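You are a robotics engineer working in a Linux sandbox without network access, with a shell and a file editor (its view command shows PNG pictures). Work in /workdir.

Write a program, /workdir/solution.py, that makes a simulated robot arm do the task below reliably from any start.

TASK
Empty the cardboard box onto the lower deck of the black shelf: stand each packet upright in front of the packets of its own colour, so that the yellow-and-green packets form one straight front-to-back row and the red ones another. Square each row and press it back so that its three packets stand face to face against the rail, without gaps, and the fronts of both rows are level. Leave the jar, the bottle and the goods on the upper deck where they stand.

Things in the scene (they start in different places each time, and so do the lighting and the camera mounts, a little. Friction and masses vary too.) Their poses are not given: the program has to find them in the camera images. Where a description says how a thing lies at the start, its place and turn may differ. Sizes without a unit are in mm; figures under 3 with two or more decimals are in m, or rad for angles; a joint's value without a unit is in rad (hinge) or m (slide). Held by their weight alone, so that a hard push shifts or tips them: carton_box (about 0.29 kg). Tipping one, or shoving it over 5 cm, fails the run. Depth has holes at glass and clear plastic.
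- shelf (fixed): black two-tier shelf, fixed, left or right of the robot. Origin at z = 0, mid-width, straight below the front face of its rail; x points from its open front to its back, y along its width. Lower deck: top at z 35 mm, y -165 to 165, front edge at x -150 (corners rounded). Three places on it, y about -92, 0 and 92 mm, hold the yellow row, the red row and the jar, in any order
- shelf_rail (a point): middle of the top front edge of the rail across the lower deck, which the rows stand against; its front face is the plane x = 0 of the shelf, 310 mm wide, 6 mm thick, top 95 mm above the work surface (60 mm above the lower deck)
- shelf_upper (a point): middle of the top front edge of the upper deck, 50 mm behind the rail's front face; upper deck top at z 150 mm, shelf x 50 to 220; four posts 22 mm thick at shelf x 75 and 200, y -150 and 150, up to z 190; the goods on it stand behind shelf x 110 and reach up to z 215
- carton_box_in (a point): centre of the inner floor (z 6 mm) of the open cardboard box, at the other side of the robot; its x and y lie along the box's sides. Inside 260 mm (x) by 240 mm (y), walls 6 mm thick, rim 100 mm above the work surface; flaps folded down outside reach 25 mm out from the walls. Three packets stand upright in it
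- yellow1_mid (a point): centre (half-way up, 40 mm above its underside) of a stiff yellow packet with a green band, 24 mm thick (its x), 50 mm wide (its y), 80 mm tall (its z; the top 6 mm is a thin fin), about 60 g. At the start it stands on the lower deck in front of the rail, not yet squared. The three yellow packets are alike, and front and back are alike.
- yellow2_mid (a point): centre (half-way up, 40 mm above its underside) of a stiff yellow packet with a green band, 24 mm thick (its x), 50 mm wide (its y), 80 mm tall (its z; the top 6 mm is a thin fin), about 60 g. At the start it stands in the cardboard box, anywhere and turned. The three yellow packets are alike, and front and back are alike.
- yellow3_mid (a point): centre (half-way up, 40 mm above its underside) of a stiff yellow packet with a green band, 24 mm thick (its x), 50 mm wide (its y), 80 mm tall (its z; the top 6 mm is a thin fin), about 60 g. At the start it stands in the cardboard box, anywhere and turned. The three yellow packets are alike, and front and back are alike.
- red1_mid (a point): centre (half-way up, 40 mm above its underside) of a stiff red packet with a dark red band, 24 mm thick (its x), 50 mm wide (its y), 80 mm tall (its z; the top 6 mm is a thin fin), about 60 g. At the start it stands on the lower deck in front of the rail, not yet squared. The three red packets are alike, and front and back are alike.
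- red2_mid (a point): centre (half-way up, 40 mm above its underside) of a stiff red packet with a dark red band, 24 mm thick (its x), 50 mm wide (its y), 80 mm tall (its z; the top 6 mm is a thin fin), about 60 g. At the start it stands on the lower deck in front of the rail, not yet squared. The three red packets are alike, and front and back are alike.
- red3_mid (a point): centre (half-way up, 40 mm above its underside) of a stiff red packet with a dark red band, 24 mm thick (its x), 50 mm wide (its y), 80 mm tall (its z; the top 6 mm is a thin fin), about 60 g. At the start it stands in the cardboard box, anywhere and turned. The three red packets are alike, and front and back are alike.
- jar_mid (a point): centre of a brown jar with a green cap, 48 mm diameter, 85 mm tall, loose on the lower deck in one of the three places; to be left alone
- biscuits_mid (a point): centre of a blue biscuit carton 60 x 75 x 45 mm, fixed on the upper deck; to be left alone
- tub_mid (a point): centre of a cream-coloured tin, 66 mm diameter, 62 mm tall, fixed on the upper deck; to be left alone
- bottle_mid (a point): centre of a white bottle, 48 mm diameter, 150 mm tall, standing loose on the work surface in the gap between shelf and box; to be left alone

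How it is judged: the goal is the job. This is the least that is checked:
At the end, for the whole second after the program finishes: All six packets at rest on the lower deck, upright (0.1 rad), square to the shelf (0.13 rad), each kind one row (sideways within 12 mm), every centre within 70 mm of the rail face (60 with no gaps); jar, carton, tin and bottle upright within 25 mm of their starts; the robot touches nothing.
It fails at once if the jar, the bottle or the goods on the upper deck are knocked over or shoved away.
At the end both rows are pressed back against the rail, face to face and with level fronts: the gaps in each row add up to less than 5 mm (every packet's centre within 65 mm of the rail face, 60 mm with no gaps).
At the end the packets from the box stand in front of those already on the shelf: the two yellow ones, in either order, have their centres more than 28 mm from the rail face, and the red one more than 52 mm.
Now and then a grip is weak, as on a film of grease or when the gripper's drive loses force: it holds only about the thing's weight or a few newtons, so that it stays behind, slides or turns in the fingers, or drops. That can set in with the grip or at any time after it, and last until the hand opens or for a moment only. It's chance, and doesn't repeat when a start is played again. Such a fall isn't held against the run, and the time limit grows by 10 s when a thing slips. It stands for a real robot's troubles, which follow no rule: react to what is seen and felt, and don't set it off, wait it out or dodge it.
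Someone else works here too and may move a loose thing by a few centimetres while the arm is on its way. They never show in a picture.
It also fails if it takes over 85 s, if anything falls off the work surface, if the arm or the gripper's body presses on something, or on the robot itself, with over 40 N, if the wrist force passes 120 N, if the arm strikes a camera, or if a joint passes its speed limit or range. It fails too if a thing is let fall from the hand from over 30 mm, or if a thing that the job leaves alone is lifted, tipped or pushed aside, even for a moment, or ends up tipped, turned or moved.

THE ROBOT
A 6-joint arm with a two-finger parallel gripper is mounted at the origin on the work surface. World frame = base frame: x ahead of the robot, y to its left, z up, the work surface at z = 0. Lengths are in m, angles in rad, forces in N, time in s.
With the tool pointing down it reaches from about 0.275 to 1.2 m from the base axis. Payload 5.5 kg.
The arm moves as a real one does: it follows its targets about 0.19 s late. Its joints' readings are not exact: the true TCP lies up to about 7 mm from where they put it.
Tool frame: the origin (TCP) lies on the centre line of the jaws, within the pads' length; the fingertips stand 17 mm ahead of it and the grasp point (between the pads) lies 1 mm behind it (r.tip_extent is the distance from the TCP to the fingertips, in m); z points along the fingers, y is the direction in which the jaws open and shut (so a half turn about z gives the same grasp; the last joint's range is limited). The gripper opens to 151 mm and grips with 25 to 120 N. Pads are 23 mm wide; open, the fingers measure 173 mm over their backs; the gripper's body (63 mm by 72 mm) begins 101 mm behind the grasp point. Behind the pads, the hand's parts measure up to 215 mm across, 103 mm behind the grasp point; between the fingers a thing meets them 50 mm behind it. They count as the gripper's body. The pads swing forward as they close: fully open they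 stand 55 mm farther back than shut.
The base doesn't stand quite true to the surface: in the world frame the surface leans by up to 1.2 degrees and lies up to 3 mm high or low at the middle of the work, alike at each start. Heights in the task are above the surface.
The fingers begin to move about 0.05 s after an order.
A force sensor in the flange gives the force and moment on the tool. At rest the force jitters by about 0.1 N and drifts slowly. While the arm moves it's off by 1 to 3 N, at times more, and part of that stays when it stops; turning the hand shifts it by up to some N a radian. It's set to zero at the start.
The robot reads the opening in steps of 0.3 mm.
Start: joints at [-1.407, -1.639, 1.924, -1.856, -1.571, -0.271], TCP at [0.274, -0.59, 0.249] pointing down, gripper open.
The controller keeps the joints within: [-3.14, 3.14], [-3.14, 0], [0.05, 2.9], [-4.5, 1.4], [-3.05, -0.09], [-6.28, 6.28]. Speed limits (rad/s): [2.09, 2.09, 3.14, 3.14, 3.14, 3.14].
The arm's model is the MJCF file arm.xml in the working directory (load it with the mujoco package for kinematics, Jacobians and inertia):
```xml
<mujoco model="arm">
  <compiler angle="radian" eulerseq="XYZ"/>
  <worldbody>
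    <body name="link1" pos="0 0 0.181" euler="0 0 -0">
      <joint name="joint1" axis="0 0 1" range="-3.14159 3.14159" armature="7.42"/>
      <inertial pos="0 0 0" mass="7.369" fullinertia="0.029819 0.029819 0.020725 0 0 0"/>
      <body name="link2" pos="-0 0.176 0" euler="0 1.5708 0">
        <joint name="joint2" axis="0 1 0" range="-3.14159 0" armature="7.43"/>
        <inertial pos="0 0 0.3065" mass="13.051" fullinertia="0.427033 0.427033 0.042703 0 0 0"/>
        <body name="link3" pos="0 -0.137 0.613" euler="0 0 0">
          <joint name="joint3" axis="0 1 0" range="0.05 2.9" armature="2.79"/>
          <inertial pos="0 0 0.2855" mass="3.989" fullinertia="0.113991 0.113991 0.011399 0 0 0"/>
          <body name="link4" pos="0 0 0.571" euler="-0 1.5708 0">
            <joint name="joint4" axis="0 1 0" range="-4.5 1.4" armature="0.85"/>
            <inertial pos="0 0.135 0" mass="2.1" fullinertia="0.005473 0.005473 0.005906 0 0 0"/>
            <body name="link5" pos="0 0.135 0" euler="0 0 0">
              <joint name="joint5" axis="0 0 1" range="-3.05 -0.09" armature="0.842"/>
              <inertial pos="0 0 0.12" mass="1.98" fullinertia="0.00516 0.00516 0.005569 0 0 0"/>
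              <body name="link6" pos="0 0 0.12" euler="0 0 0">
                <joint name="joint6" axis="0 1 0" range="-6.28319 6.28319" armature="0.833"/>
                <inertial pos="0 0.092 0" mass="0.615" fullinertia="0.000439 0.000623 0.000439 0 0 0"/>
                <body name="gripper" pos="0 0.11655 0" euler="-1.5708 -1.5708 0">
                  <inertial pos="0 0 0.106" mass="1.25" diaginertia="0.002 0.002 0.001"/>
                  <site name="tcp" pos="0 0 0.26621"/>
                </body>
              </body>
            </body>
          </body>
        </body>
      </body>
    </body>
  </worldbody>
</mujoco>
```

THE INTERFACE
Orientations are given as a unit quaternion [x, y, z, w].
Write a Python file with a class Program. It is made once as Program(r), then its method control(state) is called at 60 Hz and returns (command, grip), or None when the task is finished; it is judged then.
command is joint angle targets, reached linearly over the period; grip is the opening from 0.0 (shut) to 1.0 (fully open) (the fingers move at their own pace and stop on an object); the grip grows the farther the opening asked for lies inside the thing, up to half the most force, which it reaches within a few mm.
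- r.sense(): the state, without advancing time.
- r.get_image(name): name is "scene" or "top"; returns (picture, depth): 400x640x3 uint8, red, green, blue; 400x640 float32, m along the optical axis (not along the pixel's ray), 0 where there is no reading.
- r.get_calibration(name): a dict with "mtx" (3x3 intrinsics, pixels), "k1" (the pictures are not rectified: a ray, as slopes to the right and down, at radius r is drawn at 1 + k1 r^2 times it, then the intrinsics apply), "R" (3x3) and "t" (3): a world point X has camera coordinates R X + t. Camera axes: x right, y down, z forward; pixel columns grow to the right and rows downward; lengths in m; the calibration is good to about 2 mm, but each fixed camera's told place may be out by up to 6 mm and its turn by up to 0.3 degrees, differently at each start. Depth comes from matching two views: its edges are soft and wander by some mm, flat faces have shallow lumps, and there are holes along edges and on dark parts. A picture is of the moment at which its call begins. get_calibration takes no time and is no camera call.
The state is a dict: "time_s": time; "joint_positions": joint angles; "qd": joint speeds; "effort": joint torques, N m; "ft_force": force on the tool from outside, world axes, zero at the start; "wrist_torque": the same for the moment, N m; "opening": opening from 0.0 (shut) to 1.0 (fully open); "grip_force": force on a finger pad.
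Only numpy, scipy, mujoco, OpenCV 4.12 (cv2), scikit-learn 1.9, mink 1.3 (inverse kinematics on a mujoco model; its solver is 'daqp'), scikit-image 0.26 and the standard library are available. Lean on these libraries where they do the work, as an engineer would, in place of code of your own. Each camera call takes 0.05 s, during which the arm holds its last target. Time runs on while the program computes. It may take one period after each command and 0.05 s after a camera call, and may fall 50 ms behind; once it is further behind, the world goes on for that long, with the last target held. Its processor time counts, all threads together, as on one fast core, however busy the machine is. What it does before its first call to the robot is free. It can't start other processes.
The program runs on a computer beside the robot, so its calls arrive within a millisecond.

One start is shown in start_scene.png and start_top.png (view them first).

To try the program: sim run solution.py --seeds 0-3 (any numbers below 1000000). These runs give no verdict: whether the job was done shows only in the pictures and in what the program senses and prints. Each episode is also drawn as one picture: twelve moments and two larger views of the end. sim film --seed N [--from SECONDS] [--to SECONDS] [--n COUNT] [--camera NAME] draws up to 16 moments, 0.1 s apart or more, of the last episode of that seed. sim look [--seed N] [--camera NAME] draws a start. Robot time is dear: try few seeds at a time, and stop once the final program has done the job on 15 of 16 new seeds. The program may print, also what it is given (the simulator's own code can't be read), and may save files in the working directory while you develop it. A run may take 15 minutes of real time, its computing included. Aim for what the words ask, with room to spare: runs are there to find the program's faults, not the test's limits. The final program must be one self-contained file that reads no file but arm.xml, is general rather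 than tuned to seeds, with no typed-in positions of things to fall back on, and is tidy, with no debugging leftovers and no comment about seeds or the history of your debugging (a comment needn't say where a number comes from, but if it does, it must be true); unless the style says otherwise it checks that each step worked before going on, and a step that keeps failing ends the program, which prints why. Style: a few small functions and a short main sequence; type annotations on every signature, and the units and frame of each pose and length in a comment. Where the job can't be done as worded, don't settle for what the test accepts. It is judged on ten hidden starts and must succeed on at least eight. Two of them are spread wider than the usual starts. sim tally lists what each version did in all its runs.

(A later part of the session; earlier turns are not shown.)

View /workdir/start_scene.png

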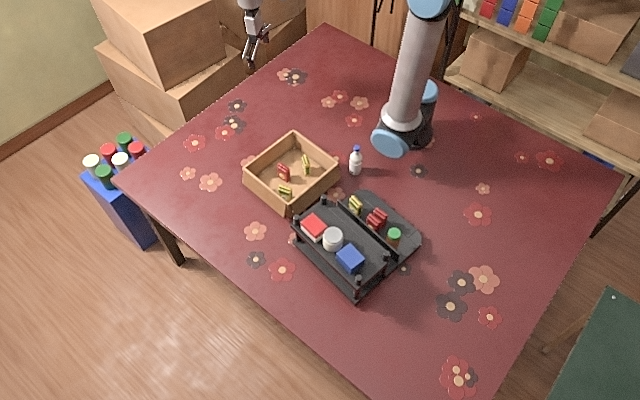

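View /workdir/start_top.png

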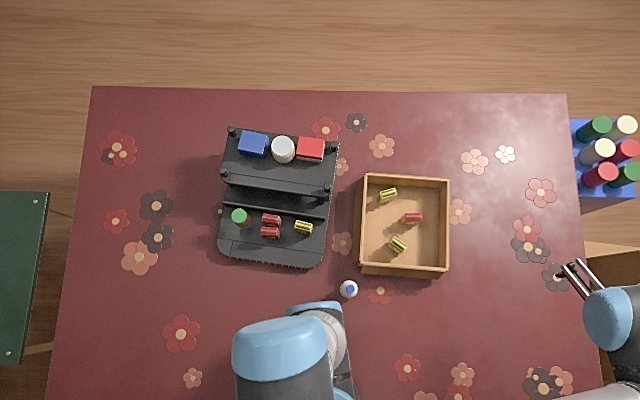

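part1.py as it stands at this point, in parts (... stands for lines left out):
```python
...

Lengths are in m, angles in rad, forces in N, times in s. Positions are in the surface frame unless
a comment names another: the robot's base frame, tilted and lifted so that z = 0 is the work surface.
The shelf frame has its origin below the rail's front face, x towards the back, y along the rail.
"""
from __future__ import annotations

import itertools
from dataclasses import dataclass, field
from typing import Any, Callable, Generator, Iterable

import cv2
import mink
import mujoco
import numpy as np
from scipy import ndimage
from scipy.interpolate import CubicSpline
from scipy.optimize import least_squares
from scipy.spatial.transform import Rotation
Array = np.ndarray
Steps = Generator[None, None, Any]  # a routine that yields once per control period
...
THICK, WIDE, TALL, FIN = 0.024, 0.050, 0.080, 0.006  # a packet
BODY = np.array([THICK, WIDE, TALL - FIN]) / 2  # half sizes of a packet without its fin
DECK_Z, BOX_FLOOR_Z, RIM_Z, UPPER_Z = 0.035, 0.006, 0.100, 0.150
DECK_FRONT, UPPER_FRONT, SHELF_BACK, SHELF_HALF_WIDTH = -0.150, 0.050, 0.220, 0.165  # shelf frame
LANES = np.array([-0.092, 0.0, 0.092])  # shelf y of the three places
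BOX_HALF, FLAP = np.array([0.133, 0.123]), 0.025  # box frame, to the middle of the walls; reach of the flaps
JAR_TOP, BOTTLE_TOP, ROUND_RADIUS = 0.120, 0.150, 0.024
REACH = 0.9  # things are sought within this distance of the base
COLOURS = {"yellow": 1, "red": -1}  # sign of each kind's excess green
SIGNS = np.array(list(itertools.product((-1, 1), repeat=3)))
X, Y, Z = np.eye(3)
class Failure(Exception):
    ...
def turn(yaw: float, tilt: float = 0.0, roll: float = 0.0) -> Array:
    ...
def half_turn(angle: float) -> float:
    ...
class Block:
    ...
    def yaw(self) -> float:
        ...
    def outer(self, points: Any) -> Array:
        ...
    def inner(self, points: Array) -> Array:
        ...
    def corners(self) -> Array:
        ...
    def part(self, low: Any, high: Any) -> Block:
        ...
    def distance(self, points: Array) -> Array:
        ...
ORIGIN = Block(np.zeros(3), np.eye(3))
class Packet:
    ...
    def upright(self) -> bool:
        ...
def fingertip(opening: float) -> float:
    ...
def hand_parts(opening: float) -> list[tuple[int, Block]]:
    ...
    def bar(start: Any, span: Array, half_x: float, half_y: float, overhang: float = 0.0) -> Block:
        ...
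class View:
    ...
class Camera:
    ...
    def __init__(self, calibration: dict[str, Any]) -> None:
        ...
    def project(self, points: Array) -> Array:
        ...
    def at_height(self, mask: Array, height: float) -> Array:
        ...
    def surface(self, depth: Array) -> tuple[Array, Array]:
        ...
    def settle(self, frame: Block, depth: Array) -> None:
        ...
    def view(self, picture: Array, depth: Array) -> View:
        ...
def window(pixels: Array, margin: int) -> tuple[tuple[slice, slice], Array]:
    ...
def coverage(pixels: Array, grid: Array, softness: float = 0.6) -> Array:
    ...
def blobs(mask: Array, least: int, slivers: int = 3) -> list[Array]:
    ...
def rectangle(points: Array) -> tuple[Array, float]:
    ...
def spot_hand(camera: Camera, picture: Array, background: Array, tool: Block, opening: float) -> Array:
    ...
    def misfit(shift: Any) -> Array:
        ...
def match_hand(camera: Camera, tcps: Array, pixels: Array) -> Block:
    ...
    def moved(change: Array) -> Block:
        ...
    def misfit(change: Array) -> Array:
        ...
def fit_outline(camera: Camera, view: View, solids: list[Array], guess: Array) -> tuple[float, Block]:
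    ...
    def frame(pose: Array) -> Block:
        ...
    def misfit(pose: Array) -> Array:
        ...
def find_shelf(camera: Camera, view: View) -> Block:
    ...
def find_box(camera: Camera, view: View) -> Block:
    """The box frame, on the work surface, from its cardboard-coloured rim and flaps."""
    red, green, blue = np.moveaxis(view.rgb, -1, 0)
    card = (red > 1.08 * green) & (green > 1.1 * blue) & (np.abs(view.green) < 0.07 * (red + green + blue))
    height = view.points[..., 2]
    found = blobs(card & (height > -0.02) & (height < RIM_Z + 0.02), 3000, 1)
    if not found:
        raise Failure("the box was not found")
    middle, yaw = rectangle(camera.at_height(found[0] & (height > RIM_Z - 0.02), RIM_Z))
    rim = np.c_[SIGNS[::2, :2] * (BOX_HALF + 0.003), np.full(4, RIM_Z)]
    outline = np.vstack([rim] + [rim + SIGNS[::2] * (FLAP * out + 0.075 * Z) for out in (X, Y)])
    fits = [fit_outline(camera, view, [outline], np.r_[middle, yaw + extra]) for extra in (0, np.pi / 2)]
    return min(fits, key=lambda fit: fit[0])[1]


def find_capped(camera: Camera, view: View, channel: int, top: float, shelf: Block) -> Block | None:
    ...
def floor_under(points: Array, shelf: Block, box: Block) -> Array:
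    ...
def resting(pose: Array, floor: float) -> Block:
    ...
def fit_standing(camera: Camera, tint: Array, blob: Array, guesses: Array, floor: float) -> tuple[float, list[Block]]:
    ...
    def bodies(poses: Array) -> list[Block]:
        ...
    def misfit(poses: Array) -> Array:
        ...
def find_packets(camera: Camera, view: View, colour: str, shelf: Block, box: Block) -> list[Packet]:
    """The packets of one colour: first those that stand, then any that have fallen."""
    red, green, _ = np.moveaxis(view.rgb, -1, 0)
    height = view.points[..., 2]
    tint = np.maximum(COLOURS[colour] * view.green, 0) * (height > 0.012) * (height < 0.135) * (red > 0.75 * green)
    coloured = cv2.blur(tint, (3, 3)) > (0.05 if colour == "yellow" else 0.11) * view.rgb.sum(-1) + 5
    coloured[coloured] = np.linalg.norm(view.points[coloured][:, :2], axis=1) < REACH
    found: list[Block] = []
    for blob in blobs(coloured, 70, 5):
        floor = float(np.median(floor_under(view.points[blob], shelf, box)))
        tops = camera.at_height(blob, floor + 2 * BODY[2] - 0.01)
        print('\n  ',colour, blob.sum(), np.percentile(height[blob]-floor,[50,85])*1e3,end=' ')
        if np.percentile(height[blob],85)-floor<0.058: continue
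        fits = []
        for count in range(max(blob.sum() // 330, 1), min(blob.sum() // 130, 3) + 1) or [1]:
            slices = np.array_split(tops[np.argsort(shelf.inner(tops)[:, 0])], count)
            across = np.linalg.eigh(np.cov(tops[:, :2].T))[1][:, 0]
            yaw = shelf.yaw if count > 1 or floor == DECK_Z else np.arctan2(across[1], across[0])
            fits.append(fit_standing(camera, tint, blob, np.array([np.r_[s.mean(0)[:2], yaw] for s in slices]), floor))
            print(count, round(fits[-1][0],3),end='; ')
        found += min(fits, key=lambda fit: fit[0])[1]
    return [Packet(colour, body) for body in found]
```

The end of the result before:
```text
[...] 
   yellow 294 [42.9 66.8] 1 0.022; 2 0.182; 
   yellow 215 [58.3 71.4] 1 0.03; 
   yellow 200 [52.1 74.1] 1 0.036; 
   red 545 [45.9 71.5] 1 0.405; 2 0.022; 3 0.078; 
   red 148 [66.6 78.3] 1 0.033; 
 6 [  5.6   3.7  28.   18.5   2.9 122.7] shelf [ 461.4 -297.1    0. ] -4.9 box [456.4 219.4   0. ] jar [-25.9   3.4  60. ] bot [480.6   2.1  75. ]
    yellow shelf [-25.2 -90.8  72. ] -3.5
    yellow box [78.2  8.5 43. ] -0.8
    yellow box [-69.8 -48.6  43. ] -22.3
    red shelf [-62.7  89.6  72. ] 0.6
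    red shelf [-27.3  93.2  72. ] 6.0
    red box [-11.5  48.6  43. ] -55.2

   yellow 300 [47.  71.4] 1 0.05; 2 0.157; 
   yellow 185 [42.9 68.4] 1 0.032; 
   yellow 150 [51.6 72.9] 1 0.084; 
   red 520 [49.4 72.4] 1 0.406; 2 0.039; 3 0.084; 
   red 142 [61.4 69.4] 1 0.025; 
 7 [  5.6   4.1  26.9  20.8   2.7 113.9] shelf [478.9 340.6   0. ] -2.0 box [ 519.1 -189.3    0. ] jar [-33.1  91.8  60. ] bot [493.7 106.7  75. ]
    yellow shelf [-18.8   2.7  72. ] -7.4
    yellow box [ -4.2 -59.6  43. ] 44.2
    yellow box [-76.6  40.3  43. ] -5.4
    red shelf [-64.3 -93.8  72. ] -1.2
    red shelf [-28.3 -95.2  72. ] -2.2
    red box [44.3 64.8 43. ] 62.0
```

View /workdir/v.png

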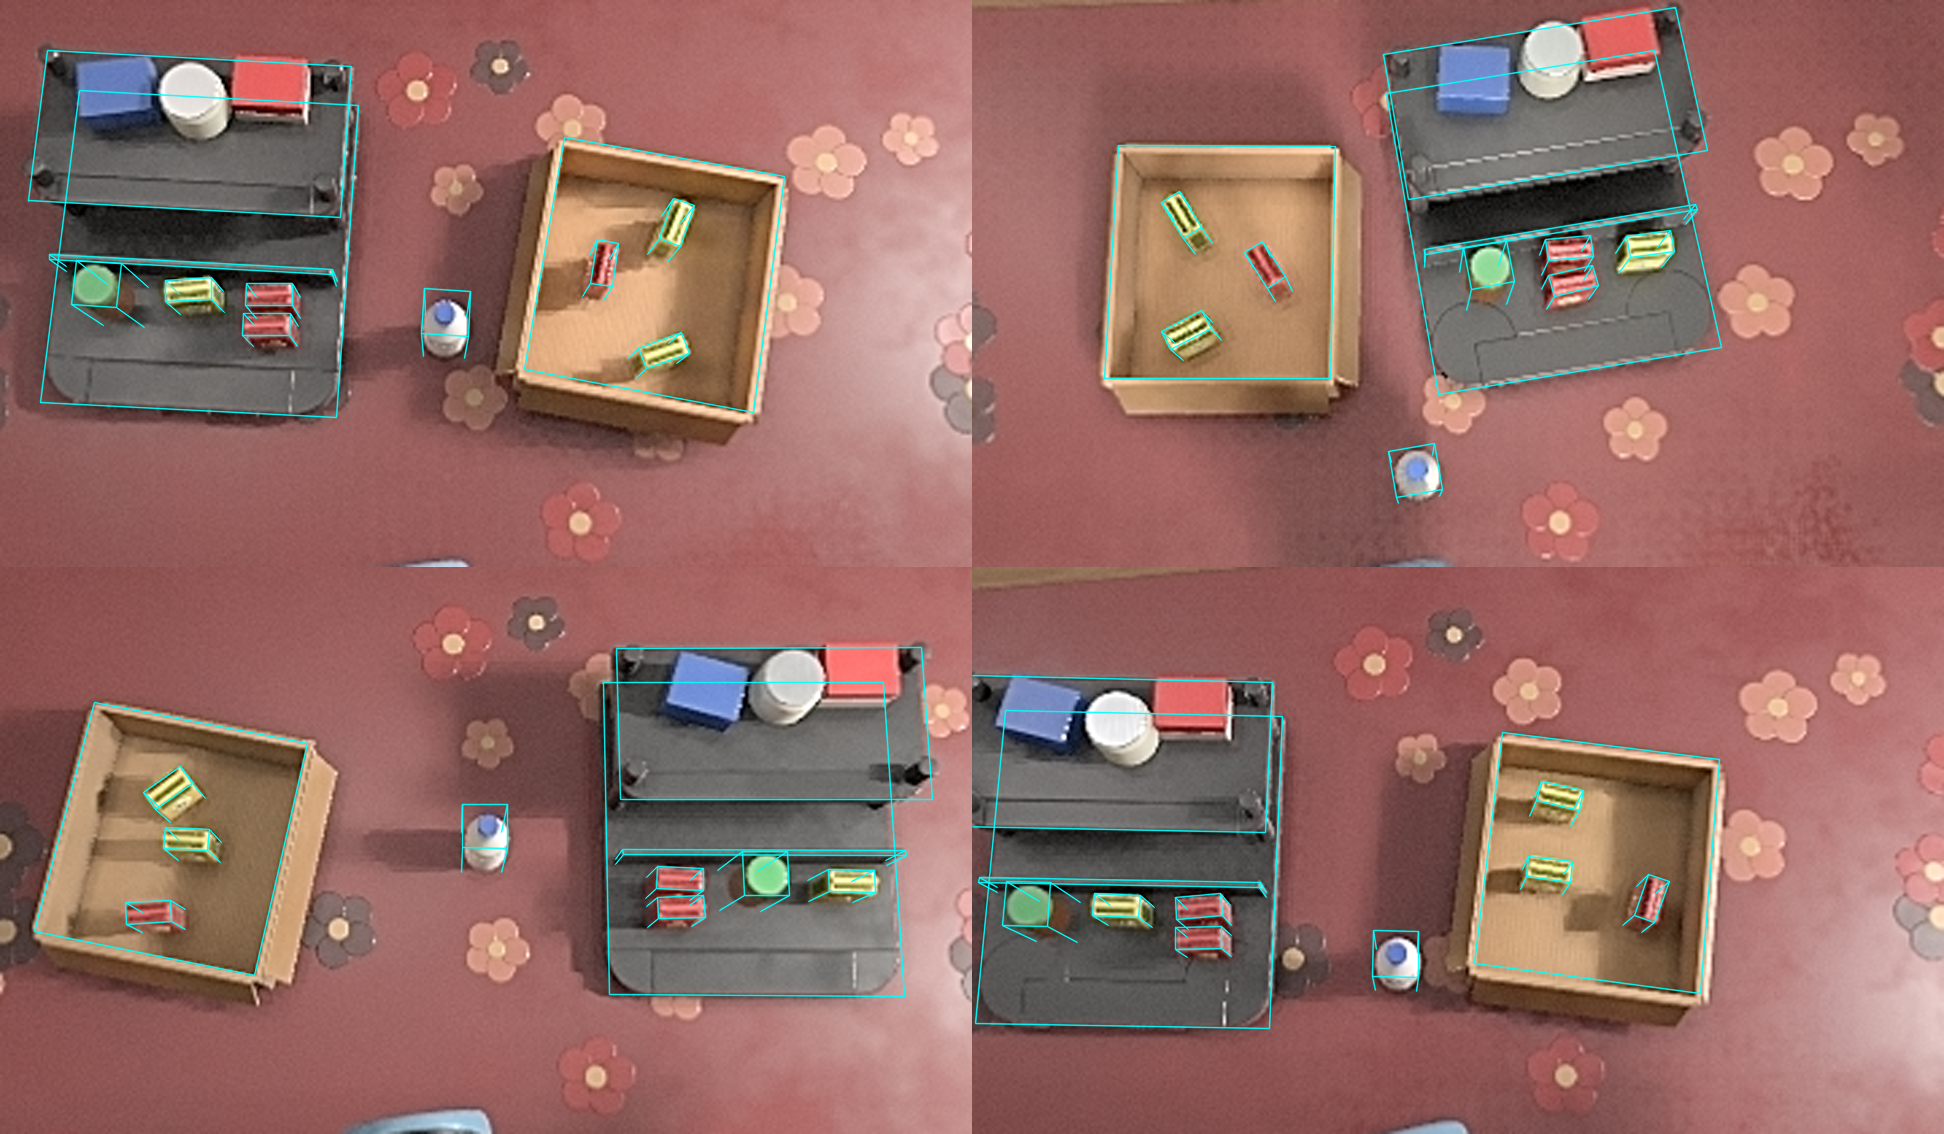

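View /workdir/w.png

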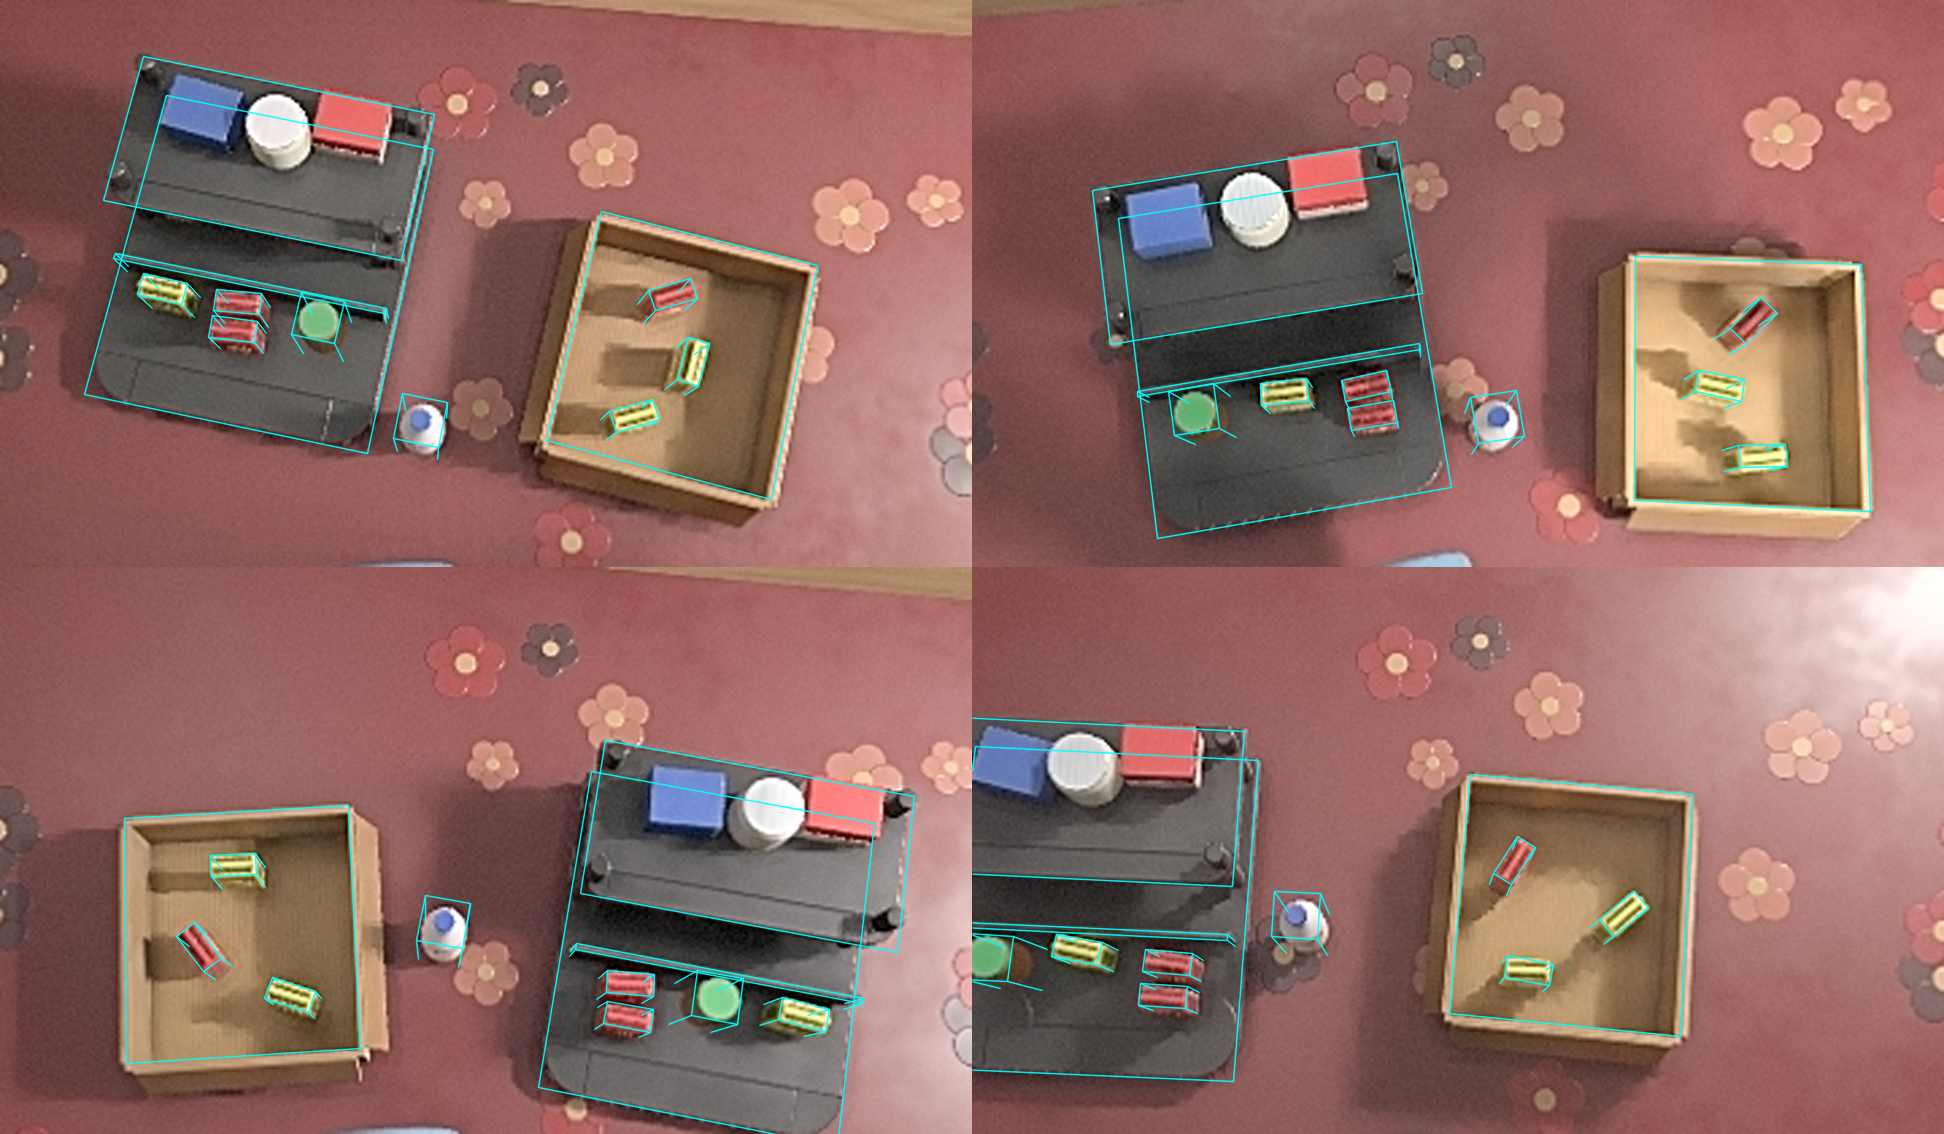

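```bash
cd /workdir; sed -i 's/FLAP \* out + 0.075 \* Z/FLAP * out + 0.045 * Z/' part1.py
python - <<'E'
s=open('part1.py').read()
s=s.replace('''        print('\\n  ',colour, blob.sum(), np.percentile(height[blob]-floor,[50,85])*1e3,end=' ')\n''','').replace("            print(count, round(fits[-1][0],3),end='; ')\n",'')
s=s.replace('''SIGNS =''','''# The robot.
RATE = 60  # commands per second
FULL_OPENING = 0.151
JOINT_SPEEDS = 0.7 * np.array([2.09, 2.09, 3.14, 3.14, 3.14, 3.14])  # rad/s, the share of the limits in use
TRAVEL_Z = 0.225  # TCP height at which the hand, and a packet in it, pass over the bottle
SQUEEZE = 0.006  # how far inside a packet the jaws are sent to grip it
MAX_TILT = 0.95  # of the hand, from the vertical

SIGNS =''',1)
open('part1.py','w').write(s)
E
cat > part2.py <<'E'


@dataclass
class Scene:
    """What one look shows. `lanes` holds the shelf y of each colour's place."""
    shelf: Block
    box: Block
    rounds: list[Block]  # the jar and the bottle
    packets: list[Packet]
    lanes: dict[str, float]
    bare: Array  # points of the work surface with nothing close by

    def row(self, colour: str) -> list[Packet]:
        """The packets that stand in their own place on the shelf, from the rail forwards."""
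        def belongs(packet: Packet) -> bool:
            x, y, _ = self.shelf.inner(packet.body.centre)
            return (packet.colour == colour and packet.upright and DECK_FRONT < x < 0
                    and abs(y - self.lanes[colour]) < 0.018 and abs(half_turn(packet.body.yaw - self.shelf.yaw)) < 0.45)
        return sorted(filter(belongs, self.packets), key=lambda packet: -self.shelf.inner(packet.body.centre)[0])

    def strays(self) -> list[Packet]:
        return [packet for packet in self.packets if not any(packet is other for other in self.row(packet.colour))]

    def row_poses(self, colour: str) -> Array:
        """(x, y, yaw) of each packet of a row, in the shelf frame."""
        return np.array([np.r_[self.shelf.inner(packet.body.centre)[:2], half_turn(packet.body.yaw - self.shelf.yaw)]
                         for packet in self.row(colour)]).reshape(-1, 3)

    def row_front(self, colour: str, without: Packet | None = None) -> tuple[float, float]:
        """Shelf x of a row's foremost corner and shelf y of its centre line."""
        corners = [self.shelf.inner(packet.body.corners()) for packet in self.row(colour) if packet is not without]
        if not corners:
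            return 0.0, self.lanes[colour]
        return np.vstack(corners)[:, 0].min(), np.vstack(corners)[:, 1].mean()

    def obstacles(self, without: Packet | None = None) -> list[Block]:
        side = SHELF_HALF_WIDTH
        blocks = [self.shelf.part((DECK_FRONT, -side, 0), (SHELF_BACK, side, DECK_Z)),
                  self.shelf.part((0, -0.155, 0), (0.006, 0.155, 0.095)),
                  self.shelf.part((UPPER_FRONT, -side, 0), (SHELF_BACK, side, 0.190)),
                  self.shelf.part((0.110, -side, 0), (SHELF_BACK, side, 0.215))]
        x, y = BOX_HALF
        for sign, (out, top) in itertools.product((-1, 1), ((0.003, RIM_Z), (0.016, 0.085), (0.003 + FLAP, 0.070))):
            blocks += [self.box.part((sign * (x - 0.003), -y, 0), (sign * (x + out), y, top)),
                       self.box.part((-x, sign * (y - 0.003), 0), (x, sign * (y + out), top))]
        return blocks + self.rounds + [packet.body for packet in self.packets if packet is not without]


# ---------------------------------------------------------------- planning
# A hand pose is (x, y, z, yaw, tilt): the TCP, the turn about the vertical, and the lean of the hand
# from pointing down. The jaws always open level, along the turned y axis, and the lean is about it.

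def tool_frame(pose: Array) -> Block:
    return Block(pose[:3], turn(*pose[3:]) * (1, -1, -1))


def tips_at(point: Array, yaw: float, tilt: float, opening: float) -> Array:
    """The hand pose that has `point` midway between the fingertips."""
    return np.r_[point + fingertip(opening) * turn(yaw, tilt)[:, 2], yaw, tilt]


def raised(pose: Array, height: float) -> Array:
    return np.r_[pose[:2], height, pose[3:]]


@functools.cache
def hand_points(opening: float) -> Array:
    """Points along the edges of the gripper and of the wrist behind it, in the tool frame."""
    parts = [part for _, part in hand_parts(opening)] + [ORIGIN.part((-0.05, -0.05, -0.44), (0.05, 0.05, -0.22))]
    edges = [(c[i], c[i + 1]) for c in (part.corners() for part in parts) for i in range(0, 8, 2)]
    return np.vstack([np.linspace(a, b, int(np.linalg.norm(a - b) / 0.008) + 2) for a, b in edges])


def clearance(pose: Array, opening: float, obstacles: list[Block]) -> float:
    """The hand's least distance from the obstacles; -1 if the arm cannot take the pose."""
    tool = tool_frame(pose)
    if not 0.29 < np.linalg.norm(tool.outer(-0.383 * Z)[:2]) < 1.1:
        return -1.0
    points = tool.outer(hand_points(opening))
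    near = [block for block in obstacles if block.distance(tool.centre) < 0.08 + 0.3 * abs(pose[4])]
    return min([block.distance(points[points[:, 2] < 0.24]).min() for block in near], default=0.08)


@dataclass
class Grasp:
    packet: Packet
    pose: Array  # hand pose
    width: float  # of the packet between the jaws
    opening: float  # of the jaws on the way in
    lean: float  # of the packet from upright, about the same axis as the hand's tilt
    room: float = 0.0  # clearance on the way in

    @property
    def stands(self) -> bool:
        """Whether the hand can tilt far enough to stand the packet up."""
        return abs(self.pose[4] - self.lean) <= MAX_TILT

    def put(self, spot: Array, yaw: float, lean: float) -> Array:
        """The hand pose that rests the packet on `spot` with this yaw, upright (lean 0) or lying."""
        change = turn(yaw, lean) @ turn(self.pose[3], self.lean).T
        centre = spot + Z * (np.abs((change @ self.packet.body.axes)[2]) @ BODY)
        return np.r_[centre + change @ (self.pose[:3] - self.packet.body.centre), yaw, self.pose[4] + lean - self.lean]


def grasps(packet: Packet) -> Iterable[tuple[float, Grasp]]:
    """Ways to grip a packet, each with its cost in m of clearance."""
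    body = packet.body
    floor = body.corners()[:, 2].min()
    for axis, width in ((1, WIDE), (0, THICK)):
        if abs(body.axes[2, axis]) > 0.3:
            continue
        yaw = np.arctan2(-body.axes[0, axis], body.axes[1, axis])
        if body.axes[:, 2] @ turn(yaw)[:, 0] < 0:
            yaw += np.pi
        lean = float(np.arccos(np.clip(body.axes[2, 2], -1, 1)))
        tilts = (0.0, 0.25, -0.25) if packet.upright else (0.8, 0.65, 0.35, 0.0, -0.35)
        heights = (0.006, 0.015) if packet.upright else (0.004, 0.018, -0.016)
        for tilt, along, play in itertools.product(tilts, heights, (0.024, 0.014)):
            tips = body.outer(along * Z)
            if not packet.upright:
                tips[2] = max(tips[2] - 0.008, floor + 0.004 + 0.0115 * abs(np.sin(tilt)))
            grasp = Grasp(packet, tips_at(tips, yaw, tilt, width), width, width + play, lean)
            cost = 0.15 * (0.024 - play) + 0.08 * abs(along - heights[0]) + 0.005 * abs(tilt - tilts[0])
            yield cost + 0.002 * (not grasp.stands) + 0.005 * (packet.upright and width == THICK), grasp


def choose_grasp(scene: Scene) -> Grasp:
    """The best grip on any stray packet; those that are in the way on the shelf go first."""
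    def merit(grasp: Grasp, cost: float) -> float:
        return min(grasp.room, 0.008) - cost + 0.004 * (grasp.packet.body.corners()[:, 2].min() > 0.02)

    best, best_merit = None, -1.0
    for packet in scene.strays():
        obstacles = scene.obstacles(packet)
        for cost, grasp in sorted(grasps(packet), key=lambda option: option[0]):
            grasp.room = 1.0
            if merit(grasp, cost) > best_merit:
                grasp.room = clearance(grasp.pose, grasp.opening, obstacles)
                if grasp.room > 0.001 and merit(grasp, cost) > best_merit:
                    best, best_merit = grasp, merit(grasp, cost)
    if best is None:
        raise Failure("there is no room for the fingers around any packet that is left")
    return best


def row_place(scene: Scene, grasp: Grasp) -> Array:
    """The hand pose that stands the packet just in front of its row, leaning away from the rail if at all."""
    front, line = scene.row_front(grasp.packet.colour)
    spot = scene.shelf.outer((max(front - 0.007 - THICK / 2, DECK_FRONT + 0.016), line, DECK_Z))
    return grasp.put(spot, scene.shelf.yaw + np.pi * (grasp.pose[4] > 0), 0.0)


def table_place(scene: Scene, grasp: Grasp) -> Array:
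    """The hand pose that rests the packet on the nearest bare spot with room for the next grip."""
    obstacles = scene.obstacles(grasp.packet)
    lean = 0.0 if grasp.stands else np.pi / 2
    for spot in sorted(scene.bare, key=lambda spot: np.linalg.norm(spot - grasp.pose[:3])):
        for yaw in grasp.pose[3] + np.array([0, 1, -1, 2, -2, 3, -3, 4]) * np.pi / 4:
            pose = grasp.put(spot, yaw, lean)
            follow = tips_at(spot + 0.012 * Z, yaw, lean / 2, WIDE)
            if all(clearance(p, WIDE + 0.024, obstacles) > 0.015 for p in (pose, follow)):
                return pose
    raise Failure("there is no bare spot on which to set a packet down")


def curve(start: Array, via: Array, goal: Array, count: int) -> Array:
    """Points along the arc from start to goal that bends towards `via`."""
    u = np.linspace(0, 1, count)[:, None]
    return (1 - u)**2 * start + 2 * u * (1 - u) * via + u**2 * goal


def detour(scene: Scene, start: Array, goal: Array) -> Array:
    """The `via` pose of a short arc that keeps a load away from the things it could fall on."""
    fragile = scene.rounds + [packet.body for colour in COLOURS for packet in scene.row(colour)]
    fragile.append(scene.shelf.part((0, -SHELF_HALF_WIDTH, 0), (SHELF_BACK, SHELF_HALF_WIDTH, 0.2)))

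    def cost(via: Array) -> float:
        path = curve(start, via, goal, 25)[:, :3] * (1, 1, 0) + 0.06 * Z
        crowding = sum(np.maximum(0.075 - block.distance(path), 0).mean() * (4 if k < len(scene.rounds) else 1)
                       for k, block in enumerate(fragile))
        cramped = np.maximum(0.32 - np.linalg.norm(path[:, :2], axis=1), 0).max()
        return np.linalg.norm(np.diff(path, axis=0), axis=1).sum() + 15 * crowding + 20 * cramped

    shifts = itertools.product(np.linspace(-0.4, 0.3, 15), np.linspace(-0.15, 0.15, 5))
    return min(((start + goal) / 2 + np.r_[shift, 0, 0, 0] for shift in shifts), key=cost)


# ---------------------------------------------------------------- the arm

class Arm:
    """Moves the hand between poses. `joints` and `opening` are the current orders."""

    def __init__(self, kinematics: mink.Configuration, state: dict[str, Any], surface: Block) -> None:
        self.kinematics, self.state = kinematics, state
        self.surface = surface  # the surface frame, in the base frame
        self.task = mink.FrameTask("tcp", "site", position_cost=1.0, orientation_cost=0.5)
        self.joints, self.opening = np.array(state["joint_positions"]), FULL_OPENING
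        tool = self.tool(self.joints)
        self.pose = np.r_[tool.centre, tool.yaw + np.pi * np.round(-tool.yaw / np.pi), 0.0]

    @property
    def gap(self) -> float:
        """The measured opening."""
        return self.state["opening"] * FULL_OPENING

    def tool(self, joints: Array | None = None) -> Block:
        """The tool frame at these joint angles, or at the measured ones."""
        self.kinematics.update(self.state["joint_positions"] if joints is None else joints)
        tcp = self.kinematics.get_transform_frame_to_world("tcp", "site")
        return Block(self.surface.inner(tcp.translation()), self.surface.axes.T @ tcp.rotation().as_matrix())

    def solve(self, pose: Array, joints: Array) -> Array:
        """Joint angles for a hand pose, starting from those of a pose close by."""
        tool = tool_frame(pose)
        rotation = mink.SO3.from_matrix(self.surface.axes @ tool.axes)
        self.task.set_target(mink.SE3.from_rotation_and_translation(rotation, self.surface.outer(tool.centre)))
        self.kinematics.update(joints)
        for _ in range(15):
            step = mink.solve_ik(self.kinematics, [self.task], 1.0, "daqp", damping=1e-8)
            self.kinematics.integrate_inplace(step, 1.0)
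            if np.abs(self.task.compute_error(self.kinematics)).max() < 2e-5:
                return self.kinematics.q.copy()
        raise Failure(f"the arm cannot reach the pose {pose.round(3)}")

    def nearest(self, pose: Array, either_way: bool = True) -> Array:
        """The same pose, or with `either_way` the same with the fingers swapped, that needs least turning."""
        options = [np.r_[pose[:3], pose[3] + k * np.pi, pose[4] * (-1)**k] for k in range(-4, 5, 1 if either_way else 2)]
        return min((o for o in options if abs(o[3]) < 4.0), key=lambda option: abs(option[3] - self.pose[3]))

    def move(self, goal: Array, speed: float = 0.8, accel: float = 2.5, via: Array | None = None,
             stop: Callable[[], bool] = bool) -> Steps:
        """Send the hand to a pose, at most this fast (m/s, m/s2). Returns False if `stop` fired on the way."""
        via = (self.pose + goal) / 2 if via is None else via
        poses = curve(self.pose, via, goal, 4 + int(np.linalg.norm((goal - self.pose) * (25, 25, 25, 3, 6))))
        knots = np.linspace(0, 1, len(poses))
        path = CubicSpline(knots, list(itertools.accumulate(poses[1:], lambda q, p: self.solve(p, q), initial=self.joints)))
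        u = np.linspace(0, 1, 50)
        share, rate = (1 - np.cos(np.pi * u)) / 2, np.pi / 2 * np.sin(np.pi * u)
        length = np.linalg.norm(np.diff(poses[:, :3], axis=0), axis=1).sum()
        duration = max(0.15, 1.57 * length / speed, np.sqrt(4.93 * length / accel),
                       (np.abs(path(share, 1)) * rate[:, None] / JOINT_SPEEDS).max())
        poses = CubicSpline(knots, poses)
        for share in (1 - np.cos(np.linspace(0, np.pi, int(duration * RATE) + 2)[1:])) / 2:
            if stop():
                return False
            self.joints, self.pose = path(share), poses(share)
            yield
        return True

    def arrive(self, tolerance: float = 0.0005, stop: Callable[[], bool] = bool) -> Steps:
        """Wait for the lagging arm to catch up with its orders. Returns False if `stop` fired first."""
        for _ in range(RATE):
            if stop():
                return False
            if np.abs(self.state["joint_positions"] - self.joints) @ (0.6, 0.6, 0.6, 0.3, 0.3, 0.03) < tolerance:
                break
            yield
        return True

    def pushed(self, direction: Array, force: float) -> Callable[[], bool]:
        """A test for whether, from now on, the hand meets this much force when going in `direction`."""
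        idle = self.state["ft_force"] @ direction
        return lambda: idle - self.state["ft_force"] @ direction > force

    def recoil(self, direction: Array, rest: float) -> Steps:
        """Undo the overshoot of a contact at once and come to rest `rest` short of it. Returns the TCP at contact."""
        contact = self.tool().centre
        for back, periods in ((0.005, 5), (rest, 1)):
            self.pose = np.r_[contact - back * direction, self.pose[3:]]
            self.joints = self.solve(self.pose, self.joints)
            for _ in range(periods):
                yield
        return contact

    def probe(self, goal: Array, speed: float, force: float = 8.0, rest: float = 0.002) -> Steps:
        """Move straight to a pose unless something is in the way. Returns the TCP at contact, or None."""
        direction = (goal - self.pose)[:3] / np.linalg.norm((goal - self.pose)[:3])
        touched = self.pushed(direction, force)
        if (yield from self.move(goal, speed, 1.0, stop=touched)) and (yield from self.arrive(0.001, touched)):
            return None
        return (yield from self.recoil(direction, rest))

    def creep(self, direction: Array, distance: float, force: float, rest: float = 0.002) -> Steps:
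        """Feel along `direction` at 9 mm/s for a contact. Returns the TCP at contact, or None."""
        touched, step = self.pushed(direction, force), 0.009 / RATE
        for _ in range(int(distance / step)):
            if touched():
                return (yield from self.recoil(direction, rest))
            self.pose = self.pose + np.r_[step * direction, 0, 0]
            self.joints = self.solve(self.pose, self.joints)
            yield
        return None

    def jaws(self, opening: float) -> Steps:
        """Order an opening and wait until the fingers have reached it or stopped on something."""
        self.opening, gaps = opening, []
        while len(gaps) < 2 * RATE and abs(self.gap - opening) > 0.001 and (len(gaps) < 12 or np.ptp(gaps[-6:]) > 0.0004):
            gaps.append(self.gap)
            yield

    def rise(self, height: float = TRAVEL_Z) -> Steps:
        yield from self.move(raised(self.pose, height))


# ---------------------------------------------------------------- the job

class Program:
    def __init__(self, r: Any) -> None:
        kinematics = mink.Configuration(mujoco.MjModel.from_xml_path("arm.xml"))
        self.robot = r
        self.cameras = {name: Camera(r.get_calibration(name)) for name in ("top", "scene")}
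        self.first = {name: r.get_image(name) for name in self.cameras}
        self.arm = Arm(kinematics, r.sense(), self.level_cameras())
        self.shelf: Block
        self.scene: Scene
        self.lanes: dict[str, float] = {}
        self.reference: View  # the scene camera's view at the last look
        self.steps = self.run()

    def control(self, state: dict[str, Any]) -> tuple[Array, float] | None:
        self.arm.state = state
        try:
            next(self.steps)
        except StopIteration:
            return None
        except Failure as failure:
            print(f"Stopped: {failure}.")
            return None
        return self.arm.joints, self.arm.opening / FULL_OPENING

    def run(self) -> Steps:
        yield from self.calibrate()
        for _ in range(12):
            yield from self.look()
            if self.scene.strays():
                yield from self.transfer(choose_grasp(self.scene))
            elif not (yield from self.tidy()):
                print("Done: both rows stand square against the rail.")
                return
        raise Failure("the packets keep ending up out of place")

    def view(self, name: str) -> View:
        return self.cameras[name].view(*self.robot.get_image(name))

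    def level_cameras(self) -> Block:
        """Find the lean of the work surface and refer the cameras to it. Returns its frame in the base frame."""
        found = [(camera, *camera.surface(self.first[name][1])) for name, camera in self.cameras.items()]
        slope = np.mean([plane for _, plane, _ in found], axis=0)
        middle = found[0][0].at_height(found[0][2], 0.0).mean(0)
        axes = turn(0.0, -slope[0], slope[1])
        surface = Block(middle - axes @ middle, axes)
        for name, camera in self.cameras.items():
            camera.settle(Block(surface.inner(camera.frame.centre), axes.T @ camera.frame.axes), self.first[name][1])
        return surface

    def calibrate(self) -> Steps:
        """Show the hand to the top camera over the box and the shelf, then feel for the deck's height."""
        arm, top = self.arm, self.cameras["top"]
        view = top.view(*self.first["top"])
        shelf, box = find_shelf(top, view), find_box(top, view)
        deck = shelf.outer((DECK_FRONT + 0.028, 0, DECK_Z))
        arm.opening, sightings = 0.075, []
        for spot in (box.centre, deck):
            yield from arm.move(np.r_[spot[:2], TRAVEL_Z - 0.015, -np.pi / 2, 0.85])
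            yield from arm.arrive(0.002)
            joints, picture = arm.state["joint_positions"], self.robot.get_image("top")[0]
            sightings.append((joints, spot_hand(top, picture, self.first["top"][0], arm.tool(joints), arm.gap)))
        arm.opening = 0.0
        start = arm.nearest(tips_at(deck + 0.011 * Z, shelf.yaw, 0.0, 0.0))
        yield from arm.move(raised(start, TRAVEL_Z - 0.03))
        yield from arm.move(start, accel=1.5)
        yield from arm.arrive()
        contact = yield from arm.creep(-Z, 0.026, 2.5)
        if contact is None:
            raise Failure("the fingertips did not meet the lower deck")
        error = contact[2] - fingertip(0.0) - DECK_Z
        arm.surface.centre += error * arm.surface.axes[:, 2]
        arm.pose[2] -= error
        yield from arm.rise()
        tcps = np.array([arm.tool(joints).centre for joints, _ in sightings])
        top.settle(match_hand(top, tcps, np.array([pixel for _, pixel in sightings])), self.first["top"][1])
        self.shelf = find_shelf(top, top.view(*self.first["top"]))

    def look(self) -> Steps:
        """Draw the arm back beside its base, on the box's side, and find everything afresh."""
        arm, top, shelf = self.arm, self.cameras["top"], self.shelf
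        aside = np.r_[0.27, -0.18 * np.sign(shelf.centre[1]), TRAVEL_Z, arm.pose[3], 0.0]
        yield from arm.move(aside, via=(arm.pose + aside) / 2 + (0.04, 0, 0, 0, 0))
        yield from arm.arrive(0.03)
        view, self.reference = self.view("top"), self.view("scene")
        box = find_box(top, view)
        packets = [packet for colour in COLOURS for packet in find_packets(top, view, colour, shelf, box)]
        rounds = [find_capped(top, view, 1, JAR_TOP, shelf), find_capped(top, view, 2, BOTTLE_TOP, shelf)]
        for colour in COLOURS:
            spots = [shelf.inner(packet.body.centre) for packet in packets if packet.colour == colour]
            if len(spots) != 3:
                raise Failure(f"{len(spots)} {colour} packets were seen instead of 3")
            nearest = min(spots, key=np.linalg.norm)
            self.lanes.setdefault(colour, LANES[np.abs(LANES - nearest[1]).argmin()])
        self.scene = Scene(shelf, box, [block for block in rounds if block], packets, self.lanes, bare_spots(view))

    def disturbed(self, spot: Array) -> bool:
        """Whether the scene camera shows that things near `spot` have moved since the last look."""
        return changed_pixels(self.reference, self.view("scene"), spot) > 1e9

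    def transfer(self, grasp: Grasp) -> Steps:
        """Take a packet to its row or, if it must be gripped anew first, to a bare spot."""
        arm = self.arm
        to_row = grasp.packet.upright and grasp.width == WIDE
        place = row_place(self.scene, grasp) if to_row else table_place(self.scene, grasp)
        if (yield from self.pick(grasp)):
            place = arm.nearest(place, either_way=abs(place[4]) < 0.01) if False else self.match(grasp, place)
            entry = raised(place, TRAVEL_Z) - to_row * np.r_[0.025 * self.shelf.axes[:, 0], 0, 0]
            if (yield from self.carry(grasp, entry)):
                yield from self.put_down(grasp, place)
        yield from arm.jaws(max(grasp.width + 0.016, arm.gap))
        yield from arm.rise()

    def pick(self, grasp: Grasp) -> Steps:
        """Grip a packet. Returns whether it is between the jaws."""
        arm = self.arm
        pose, arm.opening = arm.nearest(grasp.pose), grasp.opening
        yield from arm.move(raised(pose, TRAVEL_Z))
        yield from arm.move(raised(pose, TRAVEL_Z - 0.04))
        if self.disturbed(pose[:3]):
            return False
        yield from arm.move(raised(pose, pose[2] + 0.045))
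        yield from arm.arrive(0.003)
        if self.disturbed(pose[:3]):
            return False
        if (yield from arm.probe(pose, 0.1)) is not None:
            print("A finger landed on something; looking again.")
            return False
        yield from arm.jaws(grasp.width - SQUEEZE)
        if abs(arm.gap - grasp.width) > 0.003:
            print("The jaws missed the packet; looking again.")
            return False
        return True

    def carry(self, grasp: Grasp, goal: Array) -> Steps:
        """Lift the packet and take it to a hand pose. Returns whether it is still held."""
        arm = self.arm

        def lost() -> bool:
            return arm.gap < grasp.width - SQUEEZE / 2

        start = raised(arm.pose, TRAVEL_Z)
        via = detour(self.scene, start, goal)
        if (yield from arm.move(start, accel=1.5, stop=lost)) and (yield from arm.move(goal, 0.6, 1.5, via, lost)):
            return True
        print("The packet slipped out of the fingers; looking for it.")
        return False

    def put_down(self, grasp: Grasp, place: Array) -> Steps:
        """Lower the packet until it rests, which is sooner if it has slid down in the fingers."""
        arm = self.arm
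        self.disturbed(place[:3])
        yield from arm.move(raised(place, place[2] + 0.030), accel=1.5)
        yield from arm.arrive(0.003)
        if (yield from arm.probe(raised(place, place[2] + 0.003), 0.05, 4.0, 0.0)) is None:
            yield from arm.creep(-Z, 0.009, 2.0, 0.0)

    def tidy(self) -> Steps:
        """Straighten and press the rows that need it. Returns whether any did."""
        busy = False
        for colour in sorted(COLOURS, key=lambda c: self.lanes[c] * np.sign(self.shelf.centre[1]), reverse=True):
            x, y, yaw = self.scene.row_poses(colour).T
            loose = x[2] < -2.5 * THICK - 0.004
            crooked = np.ptp(y) > 0.005
            if crooked and not loose:
                yield from self.straighten(y)
            if loose or crooked:
                yield from self.press(*self.scene.row_front(colour))
                busy = True
        return busy

    def straighten(self, offsets: Array) -> Steps:
        """Line up a closed row, whose packets stand at these shelf y, by pinching each pair of neighbours."""
        arm, opening = self.arm, WIDE + np.ptp(offsets) + 0.016
        pinches = [arm.nearest(tips_at(self.shelf.outer((-k * THICK, offsets.mean(), DECK_Z + 0.040)), self.shelf.yaw, 0.0, WIDE))
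                   for k in (1, 2)]
        arm.opening = opening
        yield from arm.move(raised(pinches[0], TRAVEL_Z - 0.03))
        yield from arm.move(raised(pinches[0], pinches[0][2] + 0.045))
        yield from arm.arrive(0.003)
        for pinch in pinches:
            if (yield from arm.probe(pinch, 0.08)) is not None:
                break
            yield from arm.jaws(WIDE - 0.002)
            yield from arm.jaws(opening)
        yield from arm.rise(TRAVEL_Z - 0.03)

    def press(self, front: float, line: float) -> Steps:
        """Push a row back, low down with both fingertips, from shelf x `front` along shelf y `line`."""
        arm, back = self.arm, self.shelf.axes[:, 0]

        def leading_edge_at(x: float) -> Array:
            return arm.nearest(tips_at(self.shelf.outer((x - 0.011, line, DECK_Z + 0.008)), self.shelf.yaw, -0.25, 0.014))

        arm.opening, start = 0.014, leading_edge_at(front - 0.010)
        yield from arm.move(raised(start, TRAVEL_Z - 0.03))
        yield from arm.move(raised(start, start[2] + 0.015), accel=1.5)
        yield from arm.arrive(0.004)
        if (yield from arm.probe(start, 0.05)) is None:
            contact = yield from arm.probe(leading_edge_at(-3 * THICK - 0.005), 0.05)
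            if contact is None:
                contact = yield from arm.creep(back, 0.014, 6.0)
            print('press', None if contact is None else self.shelf.inner(contact-leading_edge_at(0)[:3]+self.shelf.centre)*1e3)
            yield from arm.move(arm.pose - np.r_[0.008 * back, 0, 0])
        yield from arm.rise()

    def match(self, grasp, place):
        arm = self.arm
        flipped = abs((arm.pose[3] - grasp.pose[3]) / np.pi) % 2 > 0.5 and abs((arm.pose[3] - grasp.pose[3]) / np.pi) % 2 < 1.5
        if flipped: place = np.r_[place[:3], place[3] + np.pi, -place[4]]
        return arm.nearest(place, either_way=abs(place[4]) < 0.01 and grasp.stands)


def bare_spots(view: View) -> Array:
    """Points of the work surface, in easy reach and in full view, with nothing else close by."""
    bare = ndimage.minimum_filter(np.abs(view.points[..., 2]) < 0.015, 41)[::10, ::10]
    spots = view.points[::10, ::10][bare] * (1, 1, 0)
    return spots[(spots[:, 0] > 0.33) & (np.linalg.norm(spots, axis=1) < 0.8)]


def changed_pixels(before: View, after: View, spot: Array) -> int:
    return 0
E
sed -i 's/^import itertools/import functools\nimport itertools/' part1.py
cat > dev_tail.py <<'E'


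# ======== development harness
import pickle, os, time as _t
np.set_printoptions(precision=1,suppress=True,linewidth=170)
_Base=Program
class _R:
    def __init__(s,r): s.r=r; s.pics=[]; s.tag=''
    def get_image(s,n):
        t=s.r.sense()['time_s']; im=s.r.get_image(n); s.pics.append((t,n,s.tag,im)); return im
    def __getattr__(s,a): return getattr(s.r,a)
class Program(_Base):
    def __init__(s,r):
        s.rr=_R(r); s.log=[]; s.looks=[]; s.checks=[]; super().__init__(s.rr)
        s.id='%d'%(abs(s.cameras['top'].frame.centre[0]*1e6)%1000); s.id='%03d'%(int(abs(r.get_calibration('top')['t'][1])*1e6)%1000); print('id',s.id)
    def T(s): return round(s.arm.state['time_s'],1)
    def calibrate(s):
        c=s.cameras['top'].frame; z=s.arm.surface.centre[2]
        yield from super().calibrate()
        print(s.T(),'cal',(s.cameras['top'].frame.centre-c.centre)*1e3,'dz',round((s.arm.surface.centre[2]-z)*1e3,1),'shelf',s.shelf.centre[:2]*1e3,round(np.degrees(s.shelf.yaw),1))
    def look(s,*a,**k):
        s.rr.tag='look'
        try: yield from super().look(*a,**k)
        finally: s.rr.tag=''
        sc=s.scene; s.looks.append(s.T())
        o=[]
        for p in sc.packets:
            c=sc.shelf.inner(p.body.centre); on=abs(c[1])<.17 and c[0]>-.16
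            o.append('%s%s%s(%.1f %.1f %.0f)'%(p.colour[0],'S' if on else 'w','' if p.upright else '!%.0f'%np.degrees(np.arccos(p.body.axes[2,2])),*((c if on else p.body.centre)[:2]*1e3),np.degrees(half_turn(p.body.yaw-(sc.shelf.yaw if on else 0)))))
        print(s.T(),' '.join(o),'|',*[(b.centre[:2]*1e3).round().astype(int) for b in sc.rounds+[sc.box]])
    def disturbed(s,spot,*a,**k):
        s.rr.tag=('check',spot.copy()); v=super().disturbed(spot,*a,**k); s.rr.tag=''; return v
    def pick(s,g):
        ok=yield from super().pick(g)
        print(s.T(),'  pick',g.packet.colour,g.pose[:3]*1e3,'tilt %.2f open %.0f room %.1f gap %.1f F %.0f'%(g.pose[4],g.opening*1e3,g.room*1e3,s.arm.gap*1e3,s.arm.state['grip_force']),ok); return ok
    def put_down(s,*a):
        v=yield from super().put_down(*a); p=[x for x in a if isinstance(x,np.ndarray)][0]
        print(s.T(),'  put',s.shelf.inner(p[:3])*1e3,'dz %.1f gap %.1f F %.0f'%((s.arm.pose[2]-p[2])*1e3,s.arm.gap*1e3,s.arm.state['grip_force'])); return v
    def dump(s):
        pickle.dump(dict(pics=s.rr.pics,log=s.log,cal={n:s.rr.get_calibration(n) for n in s.cameras},frames={n:(c.frame.centre,c.frame.axes) for n,c in s.cameras.items()},shelf=(s.shelf.centre,s.shelf.axes)),open(f'data/r{s.id}.pkl','wb'))
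    def control(s,st):
        try: c=super().control(st)
        except Exception: s.dump(); raise
        s.log.append((st['time_s'],*s.arm.pose,*st['ft_force'],st['opening']*151,st['grip_force'],s.arm.opening*1e3))
        if c is None: print('end',s.T()); s.dump()
        return c
E
cat > mk.sh <<'E'
cat part1.py part2.py > solution.py; cat solution.py dev_tail.py > dev.py
E
sh mk.sh; sim run dev.py --seeds 0-0
```

```text
seed 0: ran (57.45 s, 1.07 s of it while the program computed)
  peaks (forces smoothed over 0.04 s; joint_speed as a share of its limit): {'wrist_N': 23.61, 'joint_speed': 0.68}
  printed:
    id 387
    7.2 cal [-5.   0.4  2.4] dz -0.9 shelf [588.9 265. ] -3.8
    8.9 yS(-28.4 -3.3 7) yw(491.8 -252.1 19) yw(637.3 -274.1 69) rS(-61.8 -90.5 2) rS(-29.1 -90.6 3) rw(589.1 -192.2 72) | [566 359] [521 -12] [ 572 -240]
    12.3   pick yellow [ 491.8 -252.1   62. ] tilt 0.00 open 74 room 12.5 gap 48.8 F 63 True
    17.2   put [-62.3  -3.3  91. ] dz -0.5 gap 48.8 F 62
    19.6 yS(-59.5 -3.5 -5) yS(-28.4 -3.1 7) yw(637.1 -274.0 69) rS(-61.7 -90.6 3) rS(-29.2 -90.6 3) rw(590.9 -191.8 80) | [566 361] [524 -14] [ 572 -240]
    23.1   pick red [ 590.9 -191.8   62. ] tilt 0.00 open 74 room 44.7 gap 48.8 F 62 True
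    28.3   put [-93.9 -90.6  91. ] dz -0.8 gap 48.8 F 62
    30.4 yS(-59.4 -3.4 -4) yS(-28.4 -3.2 7) yw(637.3 -274.0 68) rS(-89.8 -90.6 -0) rS(-63.0 -91.0 -1) rS(-29.0 -90.5 3) | [566 361] [521 -14] [ 572 -240]
    33.9   pick yellow [ 636.1 -276.9   70.6] tilt 0.25 open 74 room 8.2 gap 48.1 F 63 True
    40.0   put [-95.4  -3.3  99.6] dz -1.9 gap 48.1 F 62
    42.4 yS(-89.2 -3.3 -1) yS(-61.0 -3.7 -6) yS(-28.4 -3.1 7) rS(-89.6 -90.7 -0) rS(-62.8 -91.0 -2) rS(-28.9 -90.4 3) | [566 360] [523 -11] [ 572 -240]
    press [-70.7   0.   -0.1]
    press [-70.7   0.   -0.1]
    55.8 yS(-58.5 -3.7 1) yS(-34.5 -3.1 1) yS(-10.1 -4.2 -0) rS(-57.1 -90.5 -1) rS(-33.2 -92.3 -1) rS(-9.3 -91.0 -1) | [566 359] [523 -13] [ 572 -240]
    Done: both rows stand square against the rail.
    end 55.8
seed 0 drawn, picture: /workdir/pics/film_14_0.png
1 run
```

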